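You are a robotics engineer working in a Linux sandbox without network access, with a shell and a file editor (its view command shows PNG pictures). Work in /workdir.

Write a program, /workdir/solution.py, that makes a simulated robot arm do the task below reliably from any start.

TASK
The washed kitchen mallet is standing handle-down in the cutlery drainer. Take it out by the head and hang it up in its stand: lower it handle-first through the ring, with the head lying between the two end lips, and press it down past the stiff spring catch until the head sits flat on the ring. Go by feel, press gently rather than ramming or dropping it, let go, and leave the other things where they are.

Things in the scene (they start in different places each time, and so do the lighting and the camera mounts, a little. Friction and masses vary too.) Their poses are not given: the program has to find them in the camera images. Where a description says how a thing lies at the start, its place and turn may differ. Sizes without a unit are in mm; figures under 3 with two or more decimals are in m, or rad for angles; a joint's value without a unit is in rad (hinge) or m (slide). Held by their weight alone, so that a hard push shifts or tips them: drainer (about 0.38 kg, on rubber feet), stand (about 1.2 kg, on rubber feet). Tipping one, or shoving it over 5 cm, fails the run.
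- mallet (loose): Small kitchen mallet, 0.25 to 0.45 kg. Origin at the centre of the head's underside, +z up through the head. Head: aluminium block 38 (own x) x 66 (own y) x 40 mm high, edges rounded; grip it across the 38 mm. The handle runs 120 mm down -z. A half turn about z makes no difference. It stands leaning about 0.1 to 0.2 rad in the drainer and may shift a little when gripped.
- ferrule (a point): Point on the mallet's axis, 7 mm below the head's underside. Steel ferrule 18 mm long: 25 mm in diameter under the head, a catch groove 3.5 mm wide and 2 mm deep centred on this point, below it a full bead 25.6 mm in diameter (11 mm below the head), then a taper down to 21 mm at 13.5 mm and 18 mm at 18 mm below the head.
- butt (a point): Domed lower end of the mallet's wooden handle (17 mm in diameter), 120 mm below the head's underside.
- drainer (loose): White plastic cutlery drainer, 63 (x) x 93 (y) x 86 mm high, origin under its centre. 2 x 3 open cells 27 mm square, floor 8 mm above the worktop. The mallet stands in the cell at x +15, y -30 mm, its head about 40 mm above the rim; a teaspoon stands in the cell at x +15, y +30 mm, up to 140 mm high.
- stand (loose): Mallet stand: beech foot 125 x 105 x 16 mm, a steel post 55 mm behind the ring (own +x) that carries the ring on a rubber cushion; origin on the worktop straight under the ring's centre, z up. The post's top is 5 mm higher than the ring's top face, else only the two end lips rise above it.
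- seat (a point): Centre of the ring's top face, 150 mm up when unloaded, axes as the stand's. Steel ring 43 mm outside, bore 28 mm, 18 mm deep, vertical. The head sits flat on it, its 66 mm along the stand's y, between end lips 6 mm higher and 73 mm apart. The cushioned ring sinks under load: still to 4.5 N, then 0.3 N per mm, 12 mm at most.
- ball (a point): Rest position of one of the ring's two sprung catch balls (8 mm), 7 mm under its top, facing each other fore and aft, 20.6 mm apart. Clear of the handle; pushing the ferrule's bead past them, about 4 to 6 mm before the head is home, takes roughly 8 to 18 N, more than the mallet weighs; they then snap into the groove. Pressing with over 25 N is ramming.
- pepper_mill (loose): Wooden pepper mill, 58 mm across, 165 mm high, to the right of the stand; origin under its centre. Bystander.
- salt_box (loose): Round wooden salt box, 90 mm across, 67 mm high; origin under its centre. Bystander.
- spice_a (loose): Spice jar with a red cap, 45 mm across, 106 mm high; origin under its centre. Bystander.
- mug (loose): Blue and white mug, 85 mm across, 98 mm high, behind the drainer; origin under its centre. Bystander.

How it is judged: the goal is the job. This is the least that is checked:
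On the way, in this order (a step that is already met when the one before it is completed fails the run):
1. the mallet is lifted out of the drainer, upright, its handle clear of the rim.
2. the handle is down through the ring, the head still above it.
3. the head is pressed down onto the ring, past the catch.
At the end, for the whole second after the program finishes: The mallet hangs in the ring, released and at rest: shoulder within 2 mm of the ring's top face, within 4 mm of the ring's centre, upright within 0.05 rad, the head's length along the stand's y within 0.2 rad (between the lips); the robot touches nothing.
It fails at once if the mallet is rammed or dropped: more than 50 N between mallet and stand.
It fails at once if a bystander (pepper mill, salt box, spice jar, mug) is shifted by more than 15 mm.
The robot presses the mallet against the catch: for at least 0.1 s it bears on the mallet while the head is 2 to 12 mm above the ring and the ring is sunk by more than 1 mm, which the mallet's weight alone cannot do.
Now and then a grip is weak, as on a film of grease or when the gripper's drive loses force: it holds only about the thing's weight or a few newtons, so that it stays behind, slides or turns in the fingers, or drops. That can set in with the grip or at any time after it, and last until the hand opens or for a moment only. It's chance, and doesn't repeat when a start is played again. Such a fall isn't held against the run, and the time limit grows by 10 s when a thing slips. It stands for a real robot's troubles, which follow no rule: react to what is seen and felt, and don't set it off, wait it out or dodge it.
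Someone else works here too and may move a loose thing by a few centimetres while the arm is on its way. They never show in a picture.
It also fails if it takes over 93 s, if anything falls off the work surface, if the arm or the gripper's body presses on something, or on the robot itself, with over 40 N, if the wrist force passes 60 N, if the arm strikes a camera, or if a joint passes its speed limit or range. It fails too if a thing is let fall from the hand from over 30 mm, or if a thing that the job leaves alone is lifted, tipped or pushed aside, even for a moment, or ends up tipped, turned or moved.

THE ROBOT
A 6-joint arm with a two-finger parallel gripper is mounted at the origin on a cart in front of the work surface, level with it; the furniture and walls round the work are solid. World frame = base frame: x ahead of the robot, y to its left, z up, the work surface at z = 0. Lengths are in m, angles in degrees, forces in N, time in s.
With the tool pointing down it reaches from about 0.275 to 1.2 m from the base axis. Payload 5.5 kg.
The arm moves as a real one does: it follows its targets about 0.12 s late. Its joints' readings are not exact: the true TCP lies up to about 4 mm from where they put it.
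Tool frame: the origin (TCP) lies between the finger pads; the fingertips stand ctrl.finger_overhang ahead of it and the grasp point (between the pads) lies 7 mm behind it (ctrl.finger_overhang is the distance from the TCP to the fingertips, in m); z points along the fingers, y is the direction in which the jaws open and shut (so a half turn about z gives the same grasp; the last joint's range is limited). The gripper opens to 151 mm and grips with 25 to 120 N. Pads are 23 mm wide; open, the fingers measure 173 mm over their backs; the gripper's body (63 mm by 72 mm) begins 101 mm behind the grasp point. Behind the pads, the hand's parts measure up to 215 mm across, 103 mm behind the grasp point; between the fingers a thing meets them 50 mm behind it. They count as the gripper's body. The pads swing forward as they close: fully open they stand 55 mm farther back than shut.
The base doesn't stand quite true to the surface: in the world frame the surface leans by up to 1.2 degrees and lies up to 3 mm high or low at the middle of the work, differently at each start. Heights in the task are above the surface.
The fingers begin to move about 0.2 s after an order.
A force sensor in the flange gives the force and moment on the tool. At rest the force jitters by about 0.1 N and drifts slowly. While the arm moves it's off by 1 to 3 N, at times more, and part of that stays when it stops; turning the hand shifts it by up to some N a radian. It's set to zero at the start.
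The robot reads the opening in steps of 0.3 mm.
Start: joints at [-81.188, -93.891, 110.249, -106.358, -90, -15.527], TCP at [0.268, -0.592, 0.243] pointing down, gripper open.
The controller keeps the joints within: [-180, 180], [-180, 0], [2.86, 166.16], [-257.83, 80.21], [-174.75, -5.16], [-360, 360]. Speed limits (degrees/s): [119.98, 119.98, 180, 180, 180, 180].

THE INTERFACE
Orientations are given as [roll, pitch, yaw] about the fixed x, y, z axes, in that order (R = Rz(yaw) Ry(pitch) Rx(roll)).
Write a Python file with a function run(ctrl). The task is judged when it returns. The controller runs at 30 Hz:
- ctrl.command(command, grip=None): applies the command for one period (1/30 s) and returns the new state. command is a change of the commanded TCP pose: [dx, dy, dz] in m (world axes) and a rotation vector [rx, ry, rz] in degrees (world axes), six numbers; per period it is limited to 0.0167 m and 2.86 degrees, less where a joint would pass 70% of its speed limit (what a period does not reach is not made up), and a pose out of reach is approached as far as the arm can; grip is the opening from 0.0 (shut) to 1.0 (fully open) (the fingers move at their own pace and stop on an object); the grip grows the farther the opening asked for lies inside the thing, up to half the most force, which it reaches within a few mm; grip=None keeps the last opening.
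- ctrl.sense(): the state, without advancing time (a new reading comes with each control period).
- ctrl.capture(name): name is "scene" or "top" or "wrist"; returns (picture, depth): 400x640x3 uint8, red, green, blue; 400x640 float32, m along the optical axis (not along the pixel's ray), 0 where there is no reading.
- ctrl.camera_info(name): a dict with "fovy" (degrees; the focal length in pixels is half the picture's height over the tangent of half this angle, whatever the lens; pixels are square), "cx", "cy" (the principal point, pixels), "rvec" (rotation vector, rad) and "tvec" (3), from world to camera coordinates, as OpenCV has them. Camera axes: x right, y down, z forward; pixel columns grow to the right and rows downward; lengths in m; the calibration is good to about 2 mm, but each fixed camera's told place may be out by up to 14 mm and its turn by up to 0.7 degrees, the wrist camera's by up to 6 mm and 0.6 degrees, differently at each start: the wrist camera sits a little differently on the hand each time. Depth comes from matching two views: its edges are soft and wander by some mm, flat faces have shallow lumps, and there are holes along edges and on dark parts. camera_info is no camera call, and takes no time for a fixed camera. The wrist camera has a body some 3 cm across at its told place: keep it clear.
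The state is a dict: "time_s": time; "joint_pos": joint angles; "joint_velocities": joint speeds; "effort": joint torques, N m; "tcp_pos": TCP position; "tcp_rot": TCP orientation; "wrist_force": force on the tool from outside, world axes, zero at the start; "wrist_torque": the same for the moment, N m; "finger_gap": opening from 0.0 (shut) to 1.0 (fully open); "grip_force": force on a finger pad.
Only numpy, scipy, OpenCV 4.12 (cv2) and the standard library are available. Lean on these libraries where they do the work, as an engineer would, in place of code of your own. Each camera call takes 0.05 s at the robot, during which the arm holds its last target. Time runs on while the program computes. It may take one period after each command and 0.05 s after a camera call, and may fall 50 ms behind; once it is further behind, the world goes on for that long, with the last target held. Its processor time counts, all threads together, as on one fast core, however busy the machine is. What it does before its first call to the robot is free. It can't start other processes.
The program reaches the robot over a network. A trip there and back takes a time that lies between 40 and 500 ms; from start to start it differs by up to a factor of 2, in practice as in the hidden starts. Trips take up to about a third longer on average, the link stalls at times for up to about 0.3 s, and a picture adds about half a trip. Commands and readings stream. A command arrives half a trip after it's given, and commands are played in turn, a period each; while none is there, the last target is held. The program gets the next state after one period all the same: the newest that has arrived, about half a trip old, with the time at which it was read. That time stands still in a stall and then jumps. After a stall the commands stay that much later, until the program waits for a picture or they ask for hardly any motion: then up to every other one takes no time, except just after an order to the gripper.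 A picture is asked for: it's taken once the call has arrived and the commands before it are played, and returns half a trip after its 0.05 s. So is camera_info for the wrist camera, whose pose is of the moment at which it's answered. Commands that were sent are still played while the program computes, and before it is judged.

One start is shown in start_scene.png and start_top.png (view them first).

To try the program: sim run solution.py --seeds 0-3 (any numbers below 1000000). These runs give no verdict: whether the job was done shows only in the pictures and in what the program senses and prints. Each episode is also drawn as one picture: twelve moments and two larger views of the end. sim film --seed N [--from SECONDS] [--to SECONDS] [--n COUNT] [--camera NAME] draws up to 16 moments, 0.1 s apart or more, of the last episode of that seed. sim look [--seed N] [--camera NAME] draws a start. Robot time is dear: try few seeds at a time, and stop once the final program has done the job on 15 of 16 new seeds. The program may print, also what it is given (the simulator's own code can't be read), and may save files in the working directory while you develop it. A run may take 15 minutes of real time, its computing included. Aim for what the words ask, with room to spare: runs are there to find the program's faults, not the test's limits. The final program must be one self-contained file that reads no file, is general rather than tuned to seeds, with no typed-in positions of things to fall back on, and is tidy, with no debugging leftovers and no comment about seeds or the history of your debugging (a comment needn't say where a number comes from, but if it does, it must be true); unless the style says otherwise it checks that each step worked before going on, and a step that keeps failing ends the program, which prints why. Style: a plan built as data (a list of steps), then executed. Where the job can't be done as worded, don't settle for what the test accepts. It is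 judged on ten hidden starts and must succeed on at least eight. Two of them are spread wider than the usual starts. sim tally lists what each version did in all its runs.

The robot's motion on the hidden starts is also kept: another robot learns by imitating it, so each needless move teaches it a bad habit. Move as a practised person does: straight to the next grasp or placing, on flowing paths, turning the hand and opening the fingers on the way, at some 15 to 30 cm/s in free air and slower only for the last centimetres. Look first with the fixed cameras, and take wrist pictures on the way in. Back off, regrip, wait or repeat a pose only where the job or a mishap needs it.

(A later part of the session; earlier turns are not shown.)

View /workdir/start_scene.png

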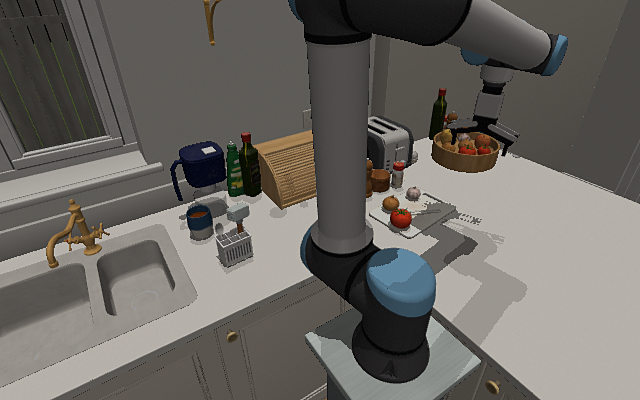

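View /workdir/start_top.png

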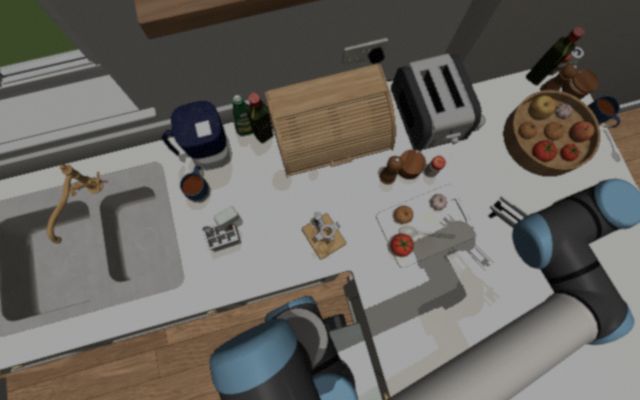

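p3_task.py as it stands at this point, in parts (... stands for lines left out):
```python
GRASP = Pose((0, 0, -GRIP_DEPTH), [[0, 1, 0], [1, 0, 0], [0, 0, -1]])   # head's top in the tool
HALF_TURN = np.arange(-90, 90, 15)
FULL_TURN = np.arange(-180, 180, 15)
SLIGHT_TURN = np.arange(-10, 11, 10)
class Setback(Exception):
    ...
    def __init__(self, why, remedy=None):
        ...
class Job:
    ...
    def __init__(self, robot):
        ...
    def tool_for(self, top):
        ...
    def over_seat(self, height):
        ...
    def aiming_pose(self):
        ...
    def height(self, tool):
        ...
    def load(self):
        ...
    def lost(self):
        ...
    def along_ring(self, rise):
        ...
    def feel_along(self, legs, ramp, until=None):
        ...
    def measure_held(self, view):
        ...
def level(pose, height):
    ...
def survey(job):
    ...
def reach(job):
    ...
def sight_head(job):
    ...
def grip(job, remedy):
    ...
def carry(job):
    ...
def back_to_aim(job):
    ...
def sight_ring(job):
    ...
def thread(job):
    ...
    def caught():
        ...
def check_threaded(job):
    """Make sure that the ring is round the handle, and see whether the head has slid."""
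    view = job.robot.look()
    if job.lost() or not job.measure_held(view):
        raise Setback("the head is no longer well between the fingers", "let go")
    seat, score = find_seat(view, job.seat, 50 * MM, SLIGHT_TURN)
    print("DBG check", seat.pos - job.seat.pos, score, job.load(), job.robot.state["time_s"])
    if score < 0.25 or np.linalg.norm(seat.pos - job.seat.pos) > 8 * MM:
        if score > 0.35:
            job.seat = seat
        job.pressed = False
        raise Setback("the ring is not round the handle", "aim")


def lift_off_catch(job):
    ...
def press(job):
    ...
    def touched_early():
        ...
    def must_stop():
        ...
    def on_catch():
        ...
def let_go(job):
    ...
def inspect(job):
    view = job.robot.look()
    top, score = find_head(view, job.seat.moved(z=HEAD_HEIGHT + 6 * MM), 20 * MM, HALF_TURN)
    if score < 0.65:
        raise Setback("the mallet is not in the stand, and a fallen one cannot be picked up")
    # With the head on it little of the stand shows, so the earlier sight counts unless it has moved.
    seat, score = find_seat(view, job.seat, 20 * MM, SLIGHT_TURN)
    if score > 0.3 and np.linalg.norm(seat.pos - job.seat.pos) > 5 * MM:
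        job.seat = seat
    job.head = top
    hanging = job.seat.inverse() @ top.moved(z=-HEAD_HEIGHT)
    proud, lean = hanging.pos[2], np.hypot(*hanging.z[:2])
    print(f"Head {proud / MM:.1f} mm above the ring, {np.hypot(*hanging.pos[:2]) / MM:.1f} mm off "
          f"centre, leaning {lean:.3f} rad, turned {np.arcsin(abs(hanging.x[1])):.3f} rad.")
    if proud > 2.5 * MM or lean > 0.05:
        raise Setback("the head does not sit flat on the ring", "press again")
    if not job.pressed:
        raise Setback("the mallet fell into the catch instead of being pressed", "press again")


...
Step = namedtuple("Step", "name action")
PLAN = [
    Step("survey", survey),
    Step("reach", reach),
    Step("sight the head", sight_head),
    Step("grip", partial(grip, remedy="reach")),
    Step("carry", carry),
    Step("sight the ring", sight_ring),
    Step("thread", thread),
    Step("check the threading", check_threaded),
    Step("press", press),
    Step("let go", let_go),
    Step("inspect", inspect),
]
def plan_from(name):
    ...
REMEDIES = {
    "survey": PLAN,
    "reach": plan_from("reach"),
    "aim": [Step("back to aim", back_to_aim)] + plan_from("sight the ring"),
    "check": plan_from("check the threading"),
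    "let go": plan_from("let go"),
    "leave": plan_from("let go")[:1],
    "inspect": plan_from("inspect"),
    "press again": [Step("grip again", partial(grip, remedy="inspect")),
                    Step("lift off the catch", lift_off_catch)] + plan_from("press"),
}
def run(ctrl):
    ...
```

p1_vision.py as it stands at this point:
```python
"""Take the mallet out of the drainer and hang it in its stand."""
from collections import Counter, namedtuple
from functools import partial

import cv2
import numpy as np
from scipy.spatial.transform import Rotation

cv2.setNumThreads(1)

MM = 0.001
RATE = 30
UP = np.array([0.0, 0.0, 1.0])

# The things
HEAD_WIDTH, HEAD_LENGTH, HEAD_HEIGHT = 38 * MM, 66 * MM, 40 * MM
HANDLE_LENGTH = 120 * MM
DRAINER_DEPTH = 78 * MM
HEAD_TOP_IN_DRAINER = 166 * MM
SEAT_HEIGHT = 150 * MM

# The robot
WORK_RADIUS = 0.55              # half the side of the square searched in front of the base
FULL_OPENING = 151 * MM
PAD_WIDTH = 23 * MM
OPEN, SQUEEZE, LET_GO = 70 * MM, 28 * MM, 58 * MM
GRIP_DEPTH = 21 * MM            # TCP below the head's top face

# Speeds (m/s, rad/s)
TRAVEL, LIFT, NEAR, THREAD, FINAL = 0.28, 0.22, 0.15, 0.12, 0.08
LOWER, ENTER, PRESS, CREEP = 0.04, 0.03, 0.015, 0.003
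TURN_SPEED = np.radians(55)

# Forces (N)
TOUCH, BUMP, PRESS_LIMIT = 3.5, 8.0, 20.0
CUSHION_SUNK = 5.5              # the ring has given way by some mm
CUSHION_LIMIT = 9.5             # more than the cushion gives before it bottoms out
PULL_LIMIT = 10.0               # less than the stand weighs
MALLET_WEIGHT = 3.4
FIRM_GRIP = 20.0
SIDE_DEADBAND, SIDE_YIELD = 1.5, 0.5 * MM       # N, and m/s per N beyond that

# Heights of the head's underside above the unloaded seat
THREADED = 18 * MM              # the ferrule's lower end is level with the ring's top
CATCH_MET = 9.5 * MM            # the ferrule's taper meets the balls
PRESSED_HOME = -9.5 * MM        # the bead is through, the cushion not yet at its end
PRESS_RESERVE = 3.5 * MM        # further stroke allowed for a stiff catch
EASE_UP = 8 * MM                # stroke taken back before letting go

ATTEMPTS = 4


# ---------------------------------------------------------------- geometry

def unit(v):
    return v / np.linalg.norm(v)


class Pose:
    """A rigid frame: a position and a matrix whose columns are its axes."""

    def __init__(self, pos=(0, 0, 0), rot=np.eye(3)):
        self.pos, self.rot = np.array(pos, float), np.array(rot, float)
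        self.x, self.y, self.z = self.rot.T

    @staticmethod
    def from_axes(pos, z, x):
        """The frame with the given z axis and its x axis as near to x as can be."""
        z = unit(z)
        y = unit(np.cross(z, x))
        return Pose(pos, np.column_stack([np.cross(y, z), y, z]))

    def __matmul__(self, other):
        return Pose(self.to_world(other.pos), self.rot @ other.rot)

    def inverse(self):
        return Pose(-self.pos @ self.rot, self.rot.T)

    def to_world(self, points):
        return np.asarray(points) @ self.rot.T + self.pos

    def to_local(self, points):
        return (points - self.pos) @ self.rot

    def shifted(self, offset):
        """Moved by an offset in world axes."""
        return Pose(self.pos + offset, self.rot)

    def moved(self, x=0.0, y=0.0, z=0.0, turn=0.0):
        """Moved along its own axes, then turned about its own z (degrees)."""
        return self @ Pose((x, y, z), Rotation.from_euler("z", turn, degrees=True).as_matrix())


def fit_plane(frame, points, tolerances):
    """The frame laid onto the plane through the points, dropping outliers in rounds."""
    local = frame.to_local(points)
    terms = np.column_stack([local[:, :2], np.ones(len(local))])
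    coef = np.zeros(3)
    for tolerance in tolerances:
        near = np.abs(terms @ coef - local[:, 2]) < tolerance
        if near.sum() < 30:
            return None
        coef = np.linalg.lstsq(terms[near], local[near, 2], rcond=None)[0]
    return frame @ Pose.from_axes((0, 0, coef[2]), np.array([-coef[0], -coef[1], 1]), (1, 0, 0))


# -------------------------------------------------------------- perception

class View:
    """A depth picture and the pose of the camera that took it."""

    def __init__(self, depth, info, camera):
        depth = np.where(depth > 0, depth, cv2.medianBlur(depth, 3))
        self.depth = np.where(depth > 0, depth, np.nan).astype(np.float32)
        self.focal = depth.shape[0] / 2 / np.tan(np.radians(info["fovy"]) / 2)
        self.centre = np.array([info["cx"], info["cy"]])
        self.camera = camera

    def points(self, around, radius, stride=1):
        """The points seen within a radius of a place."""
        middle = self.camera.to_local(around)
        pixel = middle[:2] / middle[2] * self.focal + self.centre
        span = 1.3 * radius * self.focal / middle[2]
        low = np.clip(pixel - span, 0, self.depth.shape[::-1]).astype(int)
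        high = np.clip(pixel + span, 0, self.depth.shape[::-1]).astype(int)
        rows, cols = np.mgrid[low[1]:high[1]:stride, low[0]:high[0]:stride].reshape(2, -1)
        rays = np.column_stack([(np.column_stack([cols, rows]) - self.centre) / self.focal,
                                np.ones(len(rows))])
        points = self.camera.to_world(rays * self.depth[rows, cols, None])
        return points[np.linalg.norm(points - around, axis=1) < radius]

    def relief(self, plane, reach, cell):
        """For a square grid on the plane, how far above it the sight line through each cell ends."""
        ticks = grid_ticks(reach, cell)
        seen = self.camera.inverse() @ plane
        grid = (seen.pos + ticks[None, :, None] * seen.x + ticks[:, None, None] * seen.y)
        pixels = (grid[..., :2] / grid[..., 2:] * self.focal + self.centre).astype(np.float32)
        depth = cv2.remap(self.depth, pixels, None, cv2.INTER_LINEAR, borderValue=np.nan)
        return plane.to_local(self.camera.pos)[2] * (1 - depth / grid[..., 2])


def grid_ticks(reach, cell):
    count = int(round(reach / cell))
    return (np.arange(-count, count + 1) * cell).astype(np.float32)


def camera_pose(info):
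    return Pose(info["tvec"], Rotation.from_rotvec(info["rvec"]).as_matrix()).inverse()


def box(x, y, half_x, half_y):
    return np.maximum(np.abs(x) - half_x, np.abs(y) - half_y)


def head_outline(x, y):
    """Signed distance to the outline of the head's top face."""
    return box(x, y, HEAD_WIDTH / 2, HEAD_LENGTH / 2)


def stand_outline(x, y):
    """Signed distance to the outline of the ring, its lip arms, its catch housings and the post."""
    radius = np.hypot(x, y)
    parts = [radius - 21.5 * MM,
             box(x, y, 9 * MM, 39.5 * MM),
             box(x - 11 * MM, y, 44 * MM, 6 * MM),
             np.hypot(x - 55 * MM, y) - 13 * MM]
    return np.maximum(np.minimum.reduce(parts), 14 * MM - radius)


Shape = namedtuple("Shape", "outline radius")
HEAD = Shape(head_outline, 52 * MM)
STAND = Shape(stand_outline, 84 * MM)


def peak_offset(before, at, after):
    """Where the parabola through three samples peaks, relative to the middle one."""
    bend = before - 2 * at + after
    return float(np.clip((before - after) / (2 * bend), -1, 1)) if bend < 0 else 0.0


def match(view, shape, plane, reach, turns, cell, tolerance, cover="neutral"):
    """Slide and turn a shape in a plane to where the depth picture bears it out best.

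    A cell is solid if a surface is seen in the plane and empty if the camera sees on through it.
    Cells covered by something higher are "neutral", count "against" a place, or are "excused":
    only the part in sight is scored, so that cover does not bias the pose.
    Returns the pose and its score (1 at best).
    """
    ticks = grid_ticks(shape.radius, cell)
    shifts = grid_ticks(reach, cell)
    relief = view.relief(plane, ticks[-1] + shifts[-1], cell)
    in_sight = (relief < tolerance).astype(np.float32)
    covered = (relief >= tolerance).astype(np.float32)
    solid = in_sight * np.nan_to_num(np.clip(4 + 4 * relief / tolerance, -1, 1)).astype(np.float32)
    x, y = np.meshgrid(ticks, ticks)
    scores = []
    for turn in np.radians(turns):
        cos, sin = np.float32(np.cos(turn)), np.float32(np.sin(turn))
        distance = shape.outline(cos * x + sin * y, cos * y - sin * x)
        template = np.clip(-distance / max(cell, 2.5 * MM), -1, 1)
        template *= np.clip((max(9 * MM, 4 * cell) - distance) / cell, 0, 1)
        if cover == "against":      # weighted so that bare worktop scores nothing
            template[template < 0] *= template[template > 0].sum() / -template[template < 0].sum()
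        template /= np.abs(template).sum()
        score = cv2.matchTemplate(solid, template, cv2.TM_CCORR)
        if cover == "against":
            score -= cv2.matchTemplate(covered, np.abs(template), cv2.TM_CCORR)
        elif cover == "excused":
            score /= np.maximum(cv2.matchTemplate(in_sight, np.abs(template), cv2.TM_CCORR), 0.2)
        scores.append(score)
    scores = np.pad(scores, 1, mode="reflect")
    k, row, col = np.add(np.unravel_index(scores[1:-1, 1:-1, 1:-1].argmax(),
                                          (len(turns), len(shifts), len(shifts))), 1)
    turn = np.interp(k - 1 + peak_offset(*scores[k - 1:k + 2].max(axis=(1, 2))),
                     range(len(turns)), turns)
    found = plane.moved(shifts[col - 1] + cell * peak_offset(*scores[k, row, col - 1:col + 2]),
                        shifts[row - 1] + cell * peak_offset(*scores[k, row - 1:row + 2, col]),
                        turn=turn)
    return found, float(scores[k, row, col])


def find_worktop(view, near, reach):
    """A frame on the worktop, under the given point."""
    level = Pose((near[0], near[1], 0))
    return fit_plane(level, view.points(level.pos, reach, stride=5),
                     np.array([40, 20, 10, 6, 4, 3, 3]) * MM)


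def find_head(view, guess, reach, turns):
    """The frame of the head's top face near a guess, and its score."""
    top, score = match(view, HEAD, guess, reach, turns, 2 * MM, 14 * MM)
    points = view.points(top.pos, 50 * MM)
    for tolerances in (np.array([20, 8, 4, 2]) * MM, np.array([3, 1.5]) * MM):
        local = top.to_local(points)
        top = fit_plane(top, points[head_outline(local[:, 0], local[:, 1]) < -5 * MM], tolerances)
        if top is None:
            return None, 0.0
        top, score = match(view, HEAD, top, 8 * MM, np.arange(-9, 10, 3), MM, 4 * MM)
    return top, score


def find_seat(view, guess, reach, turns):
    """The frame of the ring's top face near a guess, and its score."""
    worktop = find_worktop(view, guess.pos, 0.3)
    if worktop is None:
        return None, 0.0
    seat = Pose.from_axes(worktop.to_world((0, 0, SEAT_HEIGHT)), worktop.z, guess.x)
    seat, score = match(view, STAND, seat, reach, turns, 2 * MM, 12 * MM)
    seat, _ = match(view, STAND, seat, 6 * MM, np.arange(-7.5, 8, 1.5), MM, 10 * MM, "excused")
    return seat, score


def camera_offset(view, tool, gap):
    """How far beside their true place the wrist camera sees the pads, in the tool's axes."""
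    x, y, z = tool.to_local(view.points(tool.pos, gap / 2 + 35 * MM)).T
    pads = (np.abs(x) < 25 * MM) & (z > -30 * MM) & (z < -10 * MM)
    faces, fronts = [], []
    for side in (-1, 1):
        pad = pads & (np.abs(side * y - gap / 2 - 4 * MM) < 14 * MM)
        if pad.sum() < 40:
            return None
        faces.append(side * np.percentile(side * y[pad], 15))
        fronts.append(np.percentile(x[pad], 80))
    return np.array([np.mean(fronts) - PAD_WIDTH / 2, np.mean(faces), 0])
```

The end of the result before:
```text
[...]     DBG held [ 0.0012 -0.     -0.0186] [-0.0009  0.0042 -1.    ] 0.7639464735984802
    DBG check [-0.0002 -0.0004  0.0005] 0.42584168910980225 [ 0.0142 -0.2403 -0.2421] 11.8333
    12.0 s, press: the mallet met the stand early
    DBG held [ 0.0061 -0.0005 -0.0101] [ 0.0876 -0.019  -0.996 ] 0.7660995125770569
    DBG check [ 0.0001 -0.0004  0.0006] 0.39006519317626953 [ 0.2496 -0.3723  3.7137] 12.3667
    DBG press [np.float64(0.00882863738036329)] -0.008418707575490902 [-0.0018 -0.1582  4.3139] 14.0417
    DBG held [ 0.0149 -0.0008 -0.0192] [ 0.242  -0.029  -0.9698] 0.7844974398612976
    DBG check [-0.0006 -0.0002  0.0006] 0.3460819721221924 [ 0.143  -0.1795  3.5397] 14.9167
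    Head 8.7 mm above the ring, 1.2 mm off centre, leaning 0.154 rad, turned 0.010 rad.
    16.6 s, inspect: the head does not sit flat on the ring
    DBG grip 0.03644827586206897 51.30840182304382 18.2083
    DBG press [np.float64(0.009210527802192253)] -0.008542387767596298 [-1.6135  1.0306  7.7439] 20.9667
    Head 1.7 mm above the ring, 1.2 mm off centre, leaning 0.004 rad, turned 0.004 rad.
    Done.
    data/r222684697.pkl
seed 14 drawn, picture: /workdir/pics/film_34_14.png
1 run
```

```bash
cd /workdir; cat > t4.py <<'E'
import glob,pickle
from p1_vision import *
np.set_printoptions(precision=1,suppress=True)
T=lambda st:Pose(st['tcp_pos'],Rotation.from_euler('xyz',st['tcp_rot'],degrees=True).as_matrix())
for f in sorted(glob.glob('data/r*.pkl')):
    d=pickle.load(open(f,'rb'));P=d['pics'];mount=T(P[0][3]).inverse()@camera_pose(d['wrist'])
    t=T(P[-1][3]);v=View(P[-1][2],d['wrist'],t@mount)
    g=Pose.from_axes([*t.pos[:2],.15],UP,-t.y);s,sc=find_seat(v,g,.03,np.arange(-10,11,10))
    if sc<.35: continue
    L=s.to_local(v.points(s.pos,.09))*1000;x,y,z=L.T
    head=np.median(z[(abs(x)<12)&(abs(y)<25)&(z>30)&(z<55)]);post=np.median(z[(np.hypot(x-55,y)<8)&(abs(z)<15)]);br=np.median(z[(abs(x-34)<5)&(abs(y)<3)&(abs(z)<15)])
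    print(f,np.array([head-40,post-5,br,head-post-35,head-br-42]))
E
python3 t4.py 2>/dev/null
```

```text
data/r221105941.pkl [ 0.1 -0.3 -0.8  0.4 -1. ]
data/r221112833.pkl [ 0.1 -0.5 -1.3  0.6 -0.7]
data/r221113051.pkl [ 0.6  0.  -0.6  0.6 -0.8]
data/r221116206.pkl [ 0.4 -0.3 -0.8  0.7 -0.8]
data/r221353620.pkl [ 1.   0.1 -0.2  0.9 -0.8]
data/r221361644.pkl [-0.2 -1.  -1.3  0.8 -0.8]
data/r221363203.pkl [ 1.2 -0.1 -0.6  1.2 -0.2]
data/r221364219.pkl [ 0.4 -0.4 -1.1  0.9 -0.5]
data/r221426044.pkl [ 0.1 -0.6 -1.3  0.8 -0.6]
data/r221426138.pkl [-0.  -0.5 -0.9  0.4 -1.1]
data/r221426199.pkl [ 0.7  0.  -0.1  0.7 -1.2]
data/r221429469.pkl [-0.3 -0.7 -1.2  0.4 -1. ]
data/r221770229.pkl [ 0.5 -0.5 -0.9  0.9 -0.6]
data/r221856012.pkl [-0.2 -0.9 -1.2  0.7 -1. ]
data/r221932111.pkl [ 1.2  0.4 -0.3  0.8 -0.5]
data/r221990143.pkl [ 0.1 -0.4 -1.1  0.5 -0.8]
data/r222054783.pkl [ 0.4 -0.  -0.5  0.4 -1.1]
data/r222220985.pkl [ 0.2 -0.3 -0.8  0.5 -1. ]
data/r222270815.pkl [-2.1 -0.7 -1.4 -1.4 -2.7]
data/r222398707.pkl [-0.3 -0.7 -1.2  0.4 -1.1]
data/r222557909.pkl [-0.2 -0.7 -1.4  0.5 -0.7]
data/r222613104.pkl [ 0.5 -0.3 -0.6  0.8 -0.9]
data/r222684697.pkl [ 1.2  0.6 -0.1  0.6 -0.7]
```

```bash
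cd /workdir; python3 - <<'E'
def rep(s,a,b):
    assert s.count(a)==1,a
    return s.replace(a,b)
s=open('p3_task.py').read()
blk='''    if job.lost() or not job.measure_held(view):
        raise Setback("the head is no longer well between the fingers", "let go")
'''
s=rep(s,blk,'')
s=rep(s,'''    print("DBG check", seat.pos''','''    print("DBG check", seat and seat.pos''')
s=rep(s,'''        raise Setback("the ring is not round the handle", "aim")
''','''        raise Setback("the ring is not round the handle", "aim")
'''+blk)
s=rep(s,"proud > 2.5 * MM or lean > 0.05:","proud > 3 * MM or lean > 0.05:     # resting on the catch, it stands 5 mm or more proud")
open('p3_task.py','w').write(s)
s=open('p1_vision.py').read()
s=rep(s,'"""Take the mallet out of the drainer and hang it in its stand."""','''"""Take the mallet out of the drainer and hang it in its stand.

A fixed camera finds both roughly. The wrist camera measures the leaning head before the grip, and
then the ring and the held head together. The press through the catch goes by force. The steps are
listed in PLAN; each checks its own result, and REMEDIES says how to go on after a setback.
"""''')
open('p1_vision.py','w').write(s)
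E
cat p1_vision.py p2_motion.py p3_task.py | grep -v '"DBG' > solution.py; awk 'length>100{print FILENAME": "FNR": "length}' solution.py; cat solution.py
```

```text
solution.py: 138: 101
solution.py: 418: 103
solution.py: 637: 101
"""Take the mallet out of the drainer and hang it in its stand.

A fixed camera finds both roughly. The wrist camera measures the leaning head before the grip, and
then the ring and the held head together. The press through the catch goes by force. The steps are
listed in PLAN; each checks its own result, and REMEDIES says how to go on after a setback.
"""
from collections import Counter, namedtuple
from functools import partial

import cv2
import numpy as np
from scipy.spatial.transform import Rotation

cv2.setNumThreads(1)

MM = 0.001
RATE = 30
UP = np.array([0.0, 0.0, 1.0])

# The things
HEAD_WIDTH, HEAD_LENGTH, HEAD_HEIGHT = 38 * MM, 66 * MM, 40 * MM
HANDLE_LENGTH = 120 * MM
DRAINER_DEPTH = 78 * MM
HEAD_TOP_IN_DRAINER = 166 * MM
SEAT_HEIGHT = 150 * MM

# The robot
WORK_RADIUS = 0.55              # half the side of the square searched in front of the base
FULL_OPENING = 151 * MM
PAD_WIDTH = 23 * MM
OPEN, SQUEEZE, LET_GO = 70 * MM, 28 * MM, 58 * MM
GRIP_DEPTH = 21 * MM            # TCP below the head's top face

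# Speeds (m/s, rad/s)
TRAVEL, LIFT, NEAR, THREAD, FINAL = 0.28, 0.22, 0.15, 0.12, 0.08
LOWER, ENTER, PRESS, CREEP = 0.04, 0.03, 0.015, 0.003
TURN_SPEED = np.radians(55)

# Forces (N)
TOUCH, BUMP, PRESS_LIMIT = 3.5, 8.0, 20.0
CUSHION_SUNK = 5.5              # the ring has given way by some mm
CUSHION_LIMIT = 9.5             # more than the cushion gives before it bottoms out
PULL_LIMIT = 10.0               # less than the stand weighs
MALLET_WEIGHT = 3.4
FIRM_GRIP = 20.0
SIDE_DEADBAND, SIDE_YIELD = 1.5, 0.5 * MM       # N, and m/s per N beyond that

# Heights of the head's underside above the unloaded seat
THREADED = 18 * MM              # the ferrule's lower end is level with the ring's top
CATCH_MET = 9.5 * MM            # the ferrule's taper meets the balls
PRESSED_HOME = -9.5 * MM        # the bead is through, the cushion not yet at its end
PRESS_RESERVE = 3.5 * MM        # further stroke allowed for a stiff catch
EASE_UP = 8 * MM                # stroke taken back before letting go

ATTEMPTS = 4


# ---------------------------------------------------------------- geometry

def unit(v):
    return v / np.linalg.norm(v)


class Pose:
    """A rigid frame: a position and a matrix whose columns are its axes."""

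    def __init__(self, pos=(0, 0, 0), rot=np.eye(3)):
        self.pos, self.rot = np.array(pos, float), np.array(rot, float)
        self.x, self.y, self.z = self.rot.T

    @staticmethod
    def from_axes(pos, z, x):
        """The frame with the given z axis and its x axis as near to x as can be."""
        z = unit(z)
        y = unit(np.cross(z, x))
        return Pose(pos, np.column_stack([np.cross(y, z), y, z]))

    def __matmul__(self, other):
        return Pose(self.to_world(other.pos), self.rot @ other.rot)

    def inverse(self):
        return Pose(-self.pos @ self.rot, self.rot.T)

    def to_world(self, points):
        return np.asarray(points) @ self.rot.T + self.pos

    def to_local(self, points):
        return (points - self.pos) @ self.rot

    def shifted(self, offset):
        """Moved by an offset in world axes."""
        return Pose(self.pos + offset, self.rot)

    def moved(self, x=0.0, y=0.0, z=0.0, turn=0.0):
        """Moved along its own axes, then turned about its own z (degrees)."""
        return self @ Pose((x, y, z), Rotation.from_euler("z", turn, degrees=True).as_matrix())


def fit_plane(frame, points, tolerances):
    """The frame laid onto the plane through the points, dropping outliers in rounds."""
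    local = frame.to_local(points)
    terms = np.column_stack([local[:, :2], np.ones(len(local))])
    coef = np.zeros(3)
    for tolerance in tolerances:
        near = np.abs(terms @ coef - local[:, 2]) < tolerance
        if near.sum() < 30:
            return None
        coef = np.linalg.lstsq(terms[near], local[near, 2], rcond=None)[0]
    return frame @ Pose.from_axes((0, 0, coef[2]), np.array([-coef[0], -coef[1], 1]), (1, 0, 0))


# -------------------------------------------------------------- perception

class View:
    """A depth picture and the pose of the camera that took it."""

    def __init__(self, depth, info, camera):
        depth = np.where(depth > 0, depth, cv2.medianBlur(depth, 3))
        self.depth = np.where(depth > 0, depth, np.nan).astype(np.float32)
        self.focal = depth.shape[0] / 2 / np.tan(np.radians(info["fovy"]) / 2)
        self.centre = np.array([info["cx"], info["cy"]])
        self.camera = camera

    def points(self, around, radius, stride=1):
        """The points seen within a radius of a place."""
        middle = self.camera.to_local(around)
        pixel = middle[:2] / middle[2] * self.focal + self.centre
        span = 1.3 * radius * self.focal / middle[2]
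        low = np.clip(pixel - span, 0, self.depth.shape[::-1]).astype(int)
        high = np.clip(pixel + span, 0, self.depth.shape[::-1]).astype(int)
        rows, cols = np.mgrid[low[1]:high[1]:stride, low[0]:high[0]:stride].reshape(2, -1)
        rays = np.column_stack([(np.column_stack([cols, rows]) - self.centre) / self.focal,
                                np.ones(len(rows))])
        points = self.camera.to_world(rays * self.depth[rows, cols, None])
        return points[np.linalg.norm(points - around, axis=1) < radius]

    def relief(self, plane, reach, cell):
        """For a square grid on the plane, how far above it the sight line through each cell ends."""
        ticks = grid_ticks(reach, cell)
        seen = self.camera.inverse() @ plane
        grid = (seen.pos + ticks[None, :, None] * seen.x + ticks[:, None, None] * seen.y)
        pixels = (grid[..., :2] / grid[..., 2:] * self.focal + self.centre).astype(np.float32)
        depth = cv2.remap(self.depth, pixels, None, cv2.INTER_LINEAR, borderValue=np.nan)
        return plane.to_local(self.camera.pos)[2] * (1 - depth / grid[..., 2])


def grid_ticks(reach, cell):
    count = int(round(reach / cell))
    return (np.arange(-count, count + 1) * cell).astype(np.float32)


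def camera_pose(info):
    return Pose(info["tvec"], Rotation.from_rotvec(info["rvec"]).as_matrix()).inverse()


def box(x, y, half_x, half_y):
    return np.maximum(np.abs(x) - half_x, np.abs(y) - half_y)


def head_outline(x, y):
    """Signed distance to the outline of the head's top face."""
    return box(x, y, HEAD_WIDTH / 2, HEAD_LENGTH / 2)


def stand_outline(x, y):
    """Signed distance to the outline of the ring, its lip arms, its catch housings and the post."""
    radius = np.hypot(x, y)
    parts = [radius - 21.5 * MM,
             box(x, y, 9 * MM, 39.5 * MM),
             box(x - 11 * MM, y, 44 * MM, 6 * MM),
             np.hypot(x - 55 * MM, y) - 13 * MM]
    return np.maximum(np.minimum.reduce(parts), 14 * MM - radius)


Shape = namedtuple("Shape", "outline radius")
HEAD = Shape(head_outline, 52 * MM)
STAND = Shape(stand_outline, 84 * MM)


def peak_offset(before, at, after):
    """Where the parabola through three samples peaks, relative to the middle one."""
    bend = before - 2 * at + after
    return float(np.clip((before - after) / (2 * bend), -1, 1)) if bend < 0 else 0.0


def match(view, shape, plane, reach, turns, cell, tolerance, cover="neutral"):
    """Slide and turn a shape in a plane to where the depth picture bears it out best.

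    A cell is solid if a surface is seen in the plane and empty if the camera sees on through it.
    Cells covered by something higher are "neutral", count "against" a place, or are "excused":
    only the part in sight is scored, so that cover does not bias the pose.
    Returns the pose and its score (1 at best).
    """
    ticks = grid_ticks(shape.radius, cell)
    shifts = grid_ticks(reach, cell)
    relief = view.relief(plane, ticks[-1] + shifts[-1], cell)
    in_sight = (relief < tolerance).astype(np.float32)
    covered = (relief >= tolerance).astype(np.float32)
    solid = in_sight * np.nan_to_num(np.clip(4 + 4 * relief / tolerance, -1, 1)).astype(np.float32)
    x, y = np.meshgrid(ticks, ticks)
    scores = []
    for turn in np.radians(turns):
        cos, sin = np.float32(np.cos(turn)), np.float32(np.sin(turn))
        distance = shape.outline(cos * x + sin * y, cos * y - sin * x)
        template = np.clip(-distance / max(cell, 2.5 * MM), -1, 1)
        template *= np.clip((max(9 * MM, 4 * cell) - distance) / cell, 0, 1)
        if cover == "against":      # weighted so that bare worktop scores nothing
            template[template < 0] *= template[template > 0].sum() / -template[template < 0].sum()
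        template /= np.abs(template).sum()
        score = cv2.matchTemplate(solid, template, cv2.TM_CCORR)
        if cover == "against":
            score -= cv2.matchTemplate(covered, np.abs(template), cv2.TM_CCORR)
        elif cover == "excused":
            score /= np.maximum(cv2.matchTemplate(in_sight, np.abs(template), cv2.TM_CCORR), 0.2)
        scores.append(score)
    scores = np.pad(scores, 1, mode="reflect")
    k, row, col = np.add(np.unravel_index(scores[1:-1, 1:-1, 1:-1].argmax(),
                                          (len(turns), len(shifts), len(shifts))), 1)
    turn = np.interp(k - 1 + peak_offset(*scores[k - 1:k + 2].max(axis=(1, 2))),
                     range(len(turns)), turns)
    found = plane.moved(shifts[col - 1] + cell * peak_offset(*scores[k, row, col - 1:col + 2]),
                        shifts[row - 1] + cell * peak_offset(*scores[k, row - 1:row + 2, col]),
                        turn=turn)
    return found, float(scores[k, row, col])


def find_worktop(view, near, reach):
    """A frame on the worktop, under the given point."""
    level = Pose((near[0], near[1], 0))
    return fit_plane(level, view.points(level.pos, reach, stride=5),
                     np.array([40, 20, 10, 6, 4, 3, 3]) * MM)


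def find_head(view, guess, reach, turns):
    """The frame of the head's top face near a guess, and its score."""
    top, score = match(view, HEAD, guess, reach, turns, 2 * MM, 14 * MM)
    points = view.points(top.pos, 50 * MM)
    for tolerances in (np.array([20, 8, 4, 2]) * MM, np.array([3, 1.5]) * MM):
        local = top.to_local(points)
        top = fit_plane(top, points[head_outline(local[:, 0], local[:, 1]) < -5 * MM], tolerances)
        if top is None:
            return None, 0.0
        top, score = match(view, HEAD, top, 8 * MM, np.arange(-9, 10, 3), MM, 4 * MM)
    return top, score


def find_seat(view, guess, reach, turns):
    """The frame of the ring's top face near a guess, and its score."""
    worktop = find_worktop(view, guess.pos, 0.3)
    if worktop is None:
        return None, 0.0
    seat = Pose.from_axes(worktop.to_world((0, 0, SEAT_HEIGHT)), worktop.z, guess.x)
    seat, score = match(view, STAND, seat, reach, turns, 2 * MM, 12 * MM)
    seat, _ = match(view, STAND, seat, 6 * MM, np.arange(-7.5, 8, 1.5), MM, 10 * MM, "excused")
    return seat, score


def camera_offset(view, tool, gap):
    """How far beside their true place the wrist camera sees the pads, in the tool's axes."""
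    x, y, z = tool.to_local(view.points(tool.pos, gap / 2 + 35 * MM)).T
    pads = (np.abs(x) < 25 * MM) & (z > -30 * MM) & (z < -10 * MM)
    faces, fronts = [], []
    for side in (-1, 1):
        pad = pads & (np.abs(side * y - gap / 2 - 4 * MM) < 14 * MM)
        if pad.sum() < 40:
            return None
        faces.append(side * np.percentile(side * y[pad], 15))
        fronts.append(np.percentile(x[pad], 80))
    return np.array([np.mean(fronts) - PAD_WIDTH / 2, np.mean(faces), 0])


# ------------------------------------------------------------------ motion

class Robot:
    """Streams smooth paths to the controller and keeps track of the commanded pose."""

    def __init__(self, ctrl):
        self.ctrl = ctrl
        self.lens = ctrl.camera_info("wrist")
        self.state = ctrl.sense()
        self.target = self.tool
        self.mount = self.tool.inverse() @ camera_pose(self.lens)

    @property
    def tool(self):
        return Pose(self.state["tcp_pos"],
                    Rotation.from_euler("xyz", self.state["tcp_rot"], degrees=True).as_matrix())

    @property
    def gap(self):
        return self.state["finger_gap"] * FULL_OPENING

    @property
    def force(self):
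        return np.array(self.state["wrist_force"])

    def step(self, pose, opening=None):
        turn = Rotation.from_matrix(pose.rot @ self.target.rot.T).as_rotvec(degrees=True)
        grip = None if opening is None else opening / FULL_OPENING
        self.state = self.ctrl.command(np.r_[pose.pos - self.target.pos, turn], grip)
        self.target = pose

    def hold(self, seconds, until=None):
        """Stay put; True as soon as the condition is met."""
        for _ in range(round(seconds * RATE)):
            self.step(self.target)
            if until and until():
                return True
        return False

    def open_fingers(self, opening):
        """True once they are clear of the head."""
        self.step(self.target, opening)
        return self.hold(1.5, until=lambda: self.gap > HEAD_WIDTH + 6 * MM)

    def path(self, legs, ramp):
        """One pose per period along straight legs (pose, speed), corners and ends smoothed."""
        start = self.target
        knots, times = [np.r_[start.pos, 0, 0, 0]], [0.0]
        for pose, speed in legs:
            knot = np.r_[pose.pos, Rotation.from_matrix(pose.rot @ start.rot.T).as_rotvec()]
            change = knot - knots[-1]
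            times.append(times[-1] + max(np.linalg.norm(change[:3]) / speed,
                                         np.linalg.norm(change[3:]) / TURN_SPEED, 1e-3))
            knots.append(knot)
        window = np.hanning(round(ramp * RATE) + 2)[1:-1]
        clock = np.arange(2 - len(window), np.ceil(times[-1] * RATE) + len(window)) / RATE
        rows = np.column_stack([np.convolve(np.interp(clock, times, column), window / window.sum(),
                                            "valid") for column in np.transpose(knots)])
        turns = Rotation.from_rotvec(rows[:, 3:]).as_matrix()
        return [Pose(row[:3], turn @ start.rot) for row, turn in zip(rows, turns)]

    def move(self, legs, ramp=0.5, opening=None, opening_at=0, until=None):
        """Follow the legs, ordering an opening on the way; True if the condition cut it short."""
        poses = self.path(legs, ramp)
        for i, pose in enumerate(poses):
            self.step(pose, opening if i == opening_at % len(poses) else None)
            if until and until():
                return True
        return False

    def look(self):
        self.hold(0.1)
        _, depth = self.ctrl.capture("wrist")
        self.state = self.ctrl.sense()
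        return View(depth, self.lens, self.tool @ self.mount)

    def look_from(self, name):
        _, depth = self.ctrl.capture(name)
        info = self.ctrl.camera_info(name)
        return View(depth, info, camera_pose(info))


# ------------------------------------------------------------------- steps
< truncated line 358 >
GRASP = Pose((0, 0, -GRIP_DEPTH), [[0, 1, 0], [1, 0, 0], [0, 0, -1]])   # head's top in the tool
HALF_TURN = np.arange(-90, 90, 15)
FULL_TURN = np.arange(-180, 180, 15)
SLIGHT_TURN = np.arange(-10, 11, 10)


class Setback(Exception):
    """A step did not work. The remedy names the plan in REMEDIES to go on with, if there is one."""

    def __init__(self, why, remedy=None):
        super().__init__(why)
        self.remedy = remedy


class Job:
    """The robot and what is known so far."""

    def __init__(self, robot):
        self.robot = robot
        self.head = None                # the head's top face, where it was last seen standing
        self.seat = None                # the ring's top face, unloaded
        self.held = GRASP               # the head's top face in the tool's frame
        self.calibrated = False         # the wrist camera, against the pads
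        self.sighted = False            # the head, by the wrist camera
        self.tare = None                # force reading with the mallet hanging free
        self.pressed = False            # the hand has borne on the catch

    def tool_for(self, top):
        """The tool pose that puts the head's top face there, by the smaller turn of the hand."""
        options = [top.moved(turn=turn) @ self.held.inverse() for turn in (0, 180)]
        return max(options, key=lambda tool: tool.x @ self.robot.target.x)

    def over_seat(self, height):
        """The tool pose that holds the head's underside at a height above the seat."""
        return self.tool_for(self.seat.moved(z=height + HEAD_HEIGHT))

    def aiming_pose(self):
        """Above the ring and short of it, so that the camera sees the ring past the head."""
        return self.over_seat(HANDLE_LENGTH + 35 * MM).moved(x=-38 * MM)

    def height(self, tool):
        """The height of the head's underside above the seat, with the tool at a pose."""
        return self.seat.to_local((tool @ self.held).pos)[2] - HEAD_HEIGHT

    def load(self):
        """The force that the stand puts on the mallet."""
        return self.robot.force - self.tare

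    def lost(self):
        return self.robot.gap < HEAD_WIDTH - 6 * MM

    def along_ring(self, rise):
        """The commanded pose, moved up the ring's axis."""
        return self.robot.target.shifted(self.seat.z * rise)

    def feel_along(self, legs, ramp, until=None):
        """Move in the ring, giving way to sideways force; True if the condition cut it short."""
        sidestep = np.zeros(3)
        for pose in self.robot.path(legs, ramp):
            side = self.load() * (1, 1, 0)
            excess = np.linalg.norm(side) - SIDE_DEADBAND
            if excess > 0:
                sidestep = np.clip(sidestep + unit(side) * excess * SIDE_YIELD / RATE, -4 * MM, 4 * MM)
            self.robot.step(pose.shifted(sidestep))
            if self.lost():
                raise Setback("the mallet slipped from the fingers over the ring", "let go")
            if until and until():
                return True
        return False

    def measure_held(self, view):
        """See how the head lies between the pads, which leave it two shifts and one turn."""
        tool = self.robot.tool
        points = view.points(tool.pos, 45 * MM)
        between = np.all(np.abs(tool.to_local(points)[:, :2]) < (22 * MM, 10 * MM), axis=1)
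        face = fit_plane(tool @ self.held, points[between], np.array([35, 8, 3]) * MM)
        top, score = find_head(view, face, 16 * MM, [0]) if face else (None, 0.0)
        if score < 0.4:
            return False
        held = tool.inverse() @ top
        self.held = Pose.from_axes(held.pos * (1, 0, 1), held.z * (1, 0, 1), GRASP.x)
        return True


def level(pose, height):
    return Pose.from_axes((pose.pos[0], pose.pos[1], height), UP, pose.x)


def survey(job):
    """Find the head and the ring roughly, with the fixed cameras."""
    for camera in ("top", "scene"):
        view = job.robot.look_from(camera)
        worktop = find_worktop(view, np.array([WORK_RADIUS, 0, 0]), WORK_RADIUS)
        if worktop is None:
            continue
        # From afar, soft depth edges make narrow things look a little lower than they are.
        head, head_score = match(view, HEAD, worktop.moved(z=HEAD_TOP_IN_DRAINER - 3 * MM),
                                 WORK_RADIUS, HALF_TURN, 4 * MM, 12 * MM, "against")
        seat, seat_score = match(view, STAND, worktop.moved(z=SEAT_HEIGHT - 5 * MM),
                                 WORK_RADIUS, FULL_TURN, 4 * MM, 30 * MM, "against")
        if job.head is None and head_score > 0.57:
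            job.head = level(head, HEAD_TOP_IN_DRAINER)
        if job.seat is None and seat_score > 0.48:
            job.seat = level(seat, SEAT_HEIGHT)
        if job.head and job.seat:
            return
    raise Setback("the fixed cameras do not show both the mallet and the stand", "survey")


def reach(job):
    job.held = GRASP
    hover = job.tool_for(level(job.head, job.head.pos[2] + 85 * MM))
    job.robot.move([(hover, TRAVEL)], ramp=0.6, opening=OPEN)


def sight_head(job):
    robot = job.robot
    view = robot.look()
    if not job.calibrated:
        offset = camera_offset(view, robot.tool, robot.gap)
        if offset is None:
            raise Setback("the wrist camera does not show the pads", "reach")
        robot.mount = robot.mount.shifted(-offset)
        view.camera = robot.tool @ robot.mount
        job.calibrated = True
    head, score = find_head(view, level(job.head, job.head.pos[2]), 80 * MM, HALF_TURN)
    if score < 0.35 or head.z[2] < 0.9:
        raise Setback("no mallet is standing in the drainer, and a fallen one cannot be picked up")
    if not job.sighted:         # the fixed camera errs much the same at the stand
        error = np.clip(head.pos - job.head.pos, -20 * MM, 20 * MM)
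        job.seat = job.seat.shifted(error * (1, 1, 0))
    job.head, job.sighted = head, True
    if score < 0.7:
        raise Setback("the head is not in clear sight", "reach")
    if np.linalg.norm(job.seat.pos - head.pos) < 0.2:       # near enough to be in this picture
        seat, score = find_seat(view, job.seat, 60 * MM, SLIGHT_TURN)
        if score > 0.6:
            job.seat = seat


def grip(job, remedy):
    """Come down along the mallet's own axis and close across the head."""
    robot = job.robot
    job.held = GRASP
    grasp = job.tool_for(job.head)
    free = robot.force
    if robot.move([(grasp.moved(z=-45 * MM), NEAR), (grasp, FINAL)], ramp=0.4, opening=SQUEEZE,
                  opening_at=-3, until=lambda: np.linalg.norm(robot.force - free) > BUMP):
        robot.move([(grasp.moved(z=-55 * MM), NEAR)], ramp=0.2, opening=OPEN)
        raise Setback("the fingers bumped into something", remedy)
    job.tare = robot.force - MALLET_WEIGHT * UP
    firm = robot.hold(1.3, until=lambda: robot.state["grip_force"] > FIRM_GRIP
                      and robot.gap < HEAD_WIDTH + 3 * MM)
    if not firm or job.lost():
        robot.open_fingers(OPEN)
        robot.move([(grasp.moved(z=-55 * MM), NEAR)], ramp=0.3)
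        raise Setback("the fingers have no firm hold of the head", remedy)


def carry(job):
    """Draw the mallet out, bring it upright and take it to the stand, in one sweep."""
    robot = job.robot
    # Halfway between its lean and the vertical, the handle draws away from both walls of the cell.
    clear = robot.target.shifted(unit(job.head.z + UP) * (DRAINER_DEPTH + 20 * MM))
    aim = job.aiming_pose()
    way = aim.pos - clear.pos
    share = 45 * MM / max(np.linalg.norm(way[:2]), 110 * MM)
    upright = Pose.from_axes(clear.pos + way * (share, share, 0.9), -UP, clear.x)
    if robot.move([(clear, NEAR), (upright, LIFT), (aim, TRAVEL)], until=job.lost):
        raise Setback("the mallet slipped from the fingers", "reach")


def back_to_aim(job):
    aim = job.aiming_pose()
    above = job.along_ring(max(aim.pos[2] - job.robot.target.pos[2], 0))
    if job.robot.move([(above, THREAD), (aim, NEAR)], ramp=0.3, until=job.lost):
        raise Setback("the mallet slipped from the fingers over the ring", "let go")


def sight_ring(job):
    """Measure ring and head in one picture, so that the camera's errors cancel."""
    view = job.robot.look()
    job.tare = job.robot.force
    if job.lost():
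        raise Setback("the mallet slipped from the fingers", "reach")
    if not job.measure_held(view):
        raise Setback("the head cannot be made out between the fingers", "aim")
    seat, score = find_seat(view, job.seat, 80 * MM, FULL_TURN)
    if score > 0.3:
        job.seat = seat
    if score < 0.55:
        raise Setback("the ring is not in clear sight", "aim")


def thread(job):
    """Lower the handle through the ring, slowly while the butt enters, down to the ferrule."""
    loads = []

    def caught():
        loads.append(job.load())
        return (job.height(job.robot.tool) > 45 * MM and len(loads) > 1 and
                all(load[2] > TOUCH or np.linalg.norm(load) > BUMP for load in loads[-2:]))

    if job.feel_along([(job.over_seat(HANDLE_LENGTH + 12 * MM), NEAR),
                       (job.over_seat(HANDLE_LENGTH - 16 * MM), ENTER),
                       (job.over_seat(THREADED), THREAD)], 0.4, until=caught):
        raise Setback("the handle caught on the way into the ring", "aim")


def check_threaded(job):
    """Make sure that the ring is round the handle, and see whether the head has slid."""
    view = job.robot.look()
    seat, score = find_seat(view, job.seat, 50 * MM, SLIGHT_TURN)
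    if score < 0.25 or np.linalg.norm(seat.pos - job.seat.pos) > 8 * MM:
        if score > 0.35:
            job.seat = seat
        job.pressed = False
        raise Setback("the ring is not round the handle", "aim")
    if job.lost() or not job.measure_held(view):
        raise Setback("the head is no longer well between the fingers", "let go")


def lift_off_catch(job):
    """Square the mallet up just above the catch, ready to be pressed anew."""
    start = job.robot.target
    if job.feel_along([(job.over_seat(CATCH_MET + 4 * MM), PRESS)], 0.3,
                      until=lambda: job.load()[2] < -PULL_LIMIT):
        job.robot.move([(start, PRESS)], ramp=0.2)
        raise Setback("the catch holds too firmly to be set again", "leave")


def press(job):
    """Press the bead through the catch, then ease up until the ring is all but unloaded."""
    robot = job.robot
    touches = []

    def touched_early():
        return bool(touches) and touches[0] > CATCH_MET + 2 * MM

    def must_stop():
        if job.load()[2] > TOUCH:
            touches.append(job.height(robot.tool))
        return touched_early() or job.load()[2] > PRESS_LIMIT

    # Should the head have turned in the fingers, it is set upright before it goes down.
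    height = job.height(robot.target)
    lean = np.linalg.norm(np.cross((robot.target @ job.held).z, job.seat.z))
    start = job.over_seat(height) if lean > 0.025 else robot.target
    home = start.shifted(job.seat.z * (PRESSED_HOME - height))
    job.feel_along([(start, LOWER), (home, PRESS)], 0.3, until=must_stop)
    if touched_early():         # the head may have slid down, which would make the stroke too long
        raise Setback("the mallet met the stand early", "check")
    robot.hold(0.5, until=lambda: job.height(robot.tool) < job.height(robot.target) + 1.2 * MM)

    # Past the catch only the cushion pushes back; while the force is more, the bead is not through.
    def on_catch():
        return CUSHION_LIMIT < job.load()[2] < PRESS_LIMIT

    if on_catch():
        job.feel_along([(job.along_ring(-PRESS_RESERVE), CREEP)], 0.1, until=lambda: not on_catch())
    job.pressed = bool(touches)
    felt_right = (job.pressed and touches[0] > CATCH_MET - 5 * MM
                  and CUSHION_SUNK < job.load()[2] < CUSHION_LIMIT)
    job.feel_along([(job.along_ring(EASE_UP), LOWER)], 0.3)
    if not felt_right:
        check_threaded(job)


def let_go(job):
    robot = job.robot
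    if not robot.open_fingers(LET_GO):
        raise Setback("the fingers did not open", "let go")
    job.held = GRASP
    robot.move([(job.along_ring(75 * MM - job.height(robot.target)), NEAR)], ramp=0.4)


def inspect(job):
    view = job.robot.look()
    top, score = find_head(view, job.seat.moved(z=HEAD_HEIGHT + 6 * MM), 20 * MM, HALF_TURN)
    if score < 0.65:
        raise Setback("the mallet is not in the stand, and a fallen one cannot be picked up")
    # With the head on it little of the stand shows, so the earlier sight counts unless it has moved.
    seat, score = find_seat(view, job.seat, 20 * MM, SLIGHT_TURN)
    if score > 0.3 and np.linalg.norm(seat.pos - job.seat.pos) > 5 * MM:
        job.seat = seat
    job.head = top
    hanging = job.seat.inverse() @ top.moved(z=-HEAD_HEIGHT)
    proud, lean = hanging.pos[2], np.hypot(*hanging.z[:2])
    print(f"Head {proud / MM:.1f} mm above the ring, {np.hypot(*hanging.pos[:2]) / MM:.1f} mm off "
          f"centre, leaning {lean:.3f} rad, turned {np.arcsin(abs(hanging.x[1])):.3f} rad.")
    if proud > 3 * MM or lean > 0.05:     # resting on the catch, it stands 5 mm or more proud
        raise Setback("the head does not sit flat on the ring", "press again")
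    if not job.pressed:
        raise Setback("the mallet fell into the catch instead of being pressed", "press again")


# -------------------------------------------------------------------- plan

Step = namedtuple("Step", "name action")

PLAN = [
    Step("survey", survey),
    Step("reach", reach),
    Step("sight the head", sight_head),
    Step("grip", partial(grip, remedy="reach")),
    Step("carry", carry),
    Step("sight the ring", sight_ring),
    Step("thread", thread),
    Step("check the threading", check_threaded),
    Step("press", press),
    Step("let go", let_go),
    Step("inspect", inspect),
]


def plan_from(name):
    return PLAN[[step.name for step in PLAN].index(name):]


REMEDIES = {
    "survey": PLAN,
    "reach": plan_from("reach"),
    "aim": [Step("back to aim", back_to_aim)] + plan_from("sight the ring"),
    "check": plan_from("check the threading"),
    "let go": plan_from("let go"),
    "leave": plan_from("let go")[:1],
    "inspect": plan_from("inspect"),
    "press again": [Step("grip again", partial(grip, remedy="inspect")),
                    Step("lift off the catch", lift_off_catch)] + plan_from("press"),
}


def run(ctrl):
    job = Job(Robot(ctrl))
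    steps, setbacks = list(PLAN), Counter()
    while steps:
        step = steps.pop(0)
        try:
            step.action(job)
        except Setback as setback:
            print(f"{job.robot.state['time_s']:.1f} s, {step.name}: {setback}")
            setbacks[step.name] += 1
            if setback.remedy is None or setbacks[step.name] >= ATTEMPTS:
                print(f"Stopped: the step '{step.name}' cannot be completed.")
                return
            steps = list(REMEDIES[setback.remedy])
    print("Done.")
```

```bash
cd /workdir; python3 - <<'E'
def rep(s,a,b):
    assert s.count(a)==1,a
    return s.replace(a,b)
s=open('p3_task.py').read()
s=rep(s,'''    touches = []

    def touched_early():
        return bool(touches) and touches[0] > CATCH_MET + 2 * MM
''','''    touches = []
    hung_free = job.load()[2] <= TOUCH

    def touched_early():
        return hung_free and bool(touches) and touches[0] > CATCH_MET + 2 * MM
''')
s=rep(s,'''    robot.hold(0.5, until=lambda: job.height(robot.tool) < job.height(robot.target) + 1.2 * MM)
''','''    robot.hold(0.5, until=lambda: job.height(robot.tool) < job.height(robot.target) + 1.2 * MM
               or job.load()[2] > PRESS_LIMIT)
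''')
s=rep(s,'''                sidestep = np.clip(sidestep + unit(side) * excess * SIDE_YIELD / RATE, -4 * MM, 4 * MM)
''','''                sidestep += unit(side) * excess * SIDE_YIELD / RATE
                sidestep = np.clip(sidestep, -4 * MM, 4 * MM)
''')
s=rep(s,"# With the head on it little of the stand shows, so the earlier sight counts unless it has moved.","# The head hides much of the stand, so the earlier sight counts unless the stand has moved.")
open('p3_task.py','w').write(s)
s=open('p1_vision.py').read()
s=rep(s,'''    level = Pose((near[0], near[1], 0))
    return fit_plane(level, view.points(level.pos,''','''    nominal = Pose((near[0], near[1], 0))
    return fit_plane(nominal, view.points(nominal.pos,''')
s=rep(s,"For a square grid on the plane, how far above it the sight line through each cell ends.","For a grid on the plane, how far above it the sight line through each cell ends.")
s=rep(s,"grid = (seen.pos + ticks[None, :, None] * seen.x + ticks[:, None, None] * seen.y)","grid = seen.pos + ticks[None, :, None] * seen.x + ticks[:, None, None] * seen.y")
open('p1_vision.py','w').write(s)
E
cat p1_vision.py p2_motion.py p3_task.py | grep -v '"DBG' > solution.py; sim run solution.py --seeds 100-107
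```

```text
seed 100: ran (16.67 s, 0.13 s of it while the program computed)
  peaks (forces smoothed over 0.04 s; joint_speed as a share of its limit): {'wrist_N': 6.62, 'joint_speed': 0.28}
  printed:
    Head 1.6 mm above the ring, 0.3 mm off centre, leaning 0.009 rad, turned 0.010 rad.
    Done.
seed 101: ran (17.48 s, 0.29 s of it while the program computed)
  peaks (forces smoothed over 0.04 s; joint_speed as a share of its limit): {'wrist_N': 5.93, 'joint_speed': 0.28}
  printed:
    Head 1.3 mm above the ring, 0.6 mm off centre, leaning 0.008 rad, turned 0.008 rad.
    Done.
seed 102: ran (18.27 s, 0.14 s of it while the program computed)
  peaks (forces smoothed over 0.04 s; joint_speed as a share of its limit): {'wrist_N': 5.17, 'joint_speed': 0.27}; upsets: ['stand was moved 26 mm at 2.7 s']
  printed:
    Head -1.0 mm above the ring, 1.1 mm off centre, leaning 0.006 rad, turned 0.010 rad.
    Done.
seed 103: ran (18.07 s, 0.12 s of it while the program computed)
  peaks (forces smoothed over 0.04 s; joint_speed as a share of its limit): {'wrist_N': 4.92, 'joint_speed': 0.3}; upsets: ['stand was moved 18 mm at 2.7 s']
  printed:
    Head 1.1 mm above the ring, 1.3 mm off centre, leaning 0.004 rad, turned 0.020 rad.
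    Done.
seed 104: ran (16.82 s, 0.15 s of it while the program computed)
  peaks (forces smoothed over 0.04 s; joint_speed as a share of its limit): {'wrist_N': 5.7, 'joint_speed': 0.32}
  printed:
    Head -0.1 mm above the ring, 0.7 mm off centre, leaning 0.012 rad, turned 0.007 rad.
    Done.
seed 105: ran (21.76 s, 0.18 s of it while the program computed)
  peaks (forces smoothed over 0.04 s; joint_speed as a share of its limit): {'wrist_N': 6.59, 'joint_speed': 0.27}; upsets: ['stand was moved 29 mm at 10.4 s']
  printed:
    10.9 s, check the threading: the ring is not round the handle
    16.4 s, press: the mallet met the stand early
    Head 1.4 mm above the ring, 1.3 mm off centre, leaning 0.012 rad, turned 0.014 rad.
    Done.
seed 106: ran (17.17 s, 0.14 s of it while the program computed)
  peaks (forces smoothed over 0.04 s; joint_speed as a share of its limit): {'wrist_N': 5.5, 'joint_speed': 0.31}
  printed:
    Head -0.2 mm above the ring, 1.1 mm off centre, leaning 0.008 rad, turned 0.006 rad.
    Done.
seed 107: ran (17.01 s, 0.14 s of it while the program computed)
  peaks (forces smoothed over 0.04 s; joint_speed as a share of its limit): {'wrist_N': 5.21, 'joint_speed': 0.27}
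  printed:
    Head -0.8 mm above the ring, 1.0 mm off centre, leaning 0.007 rad, turned 0.033 rad.
    Done.
seed 100 drawn, picture: /workdir/pics/film_42_100.png
seed 101 drawn, picture: /workdir/pics/film_42_101.png
seed 102 drawn, picture: /workdir/pics/film_42_102.png
seed 103 drawn, picture: /workdir/pics/film_42_103.png
seed 104 drawn, picture: /workdir/pics/film_42_104.png
seed 105 drawn, picture: /workdir/pics/film_42_105.png
seed 106 drawn, picture: /workdir/pics/film_42_106.png
seed 107 drawn, picture: /workdir/pics/film_42_107.png
8 run
```

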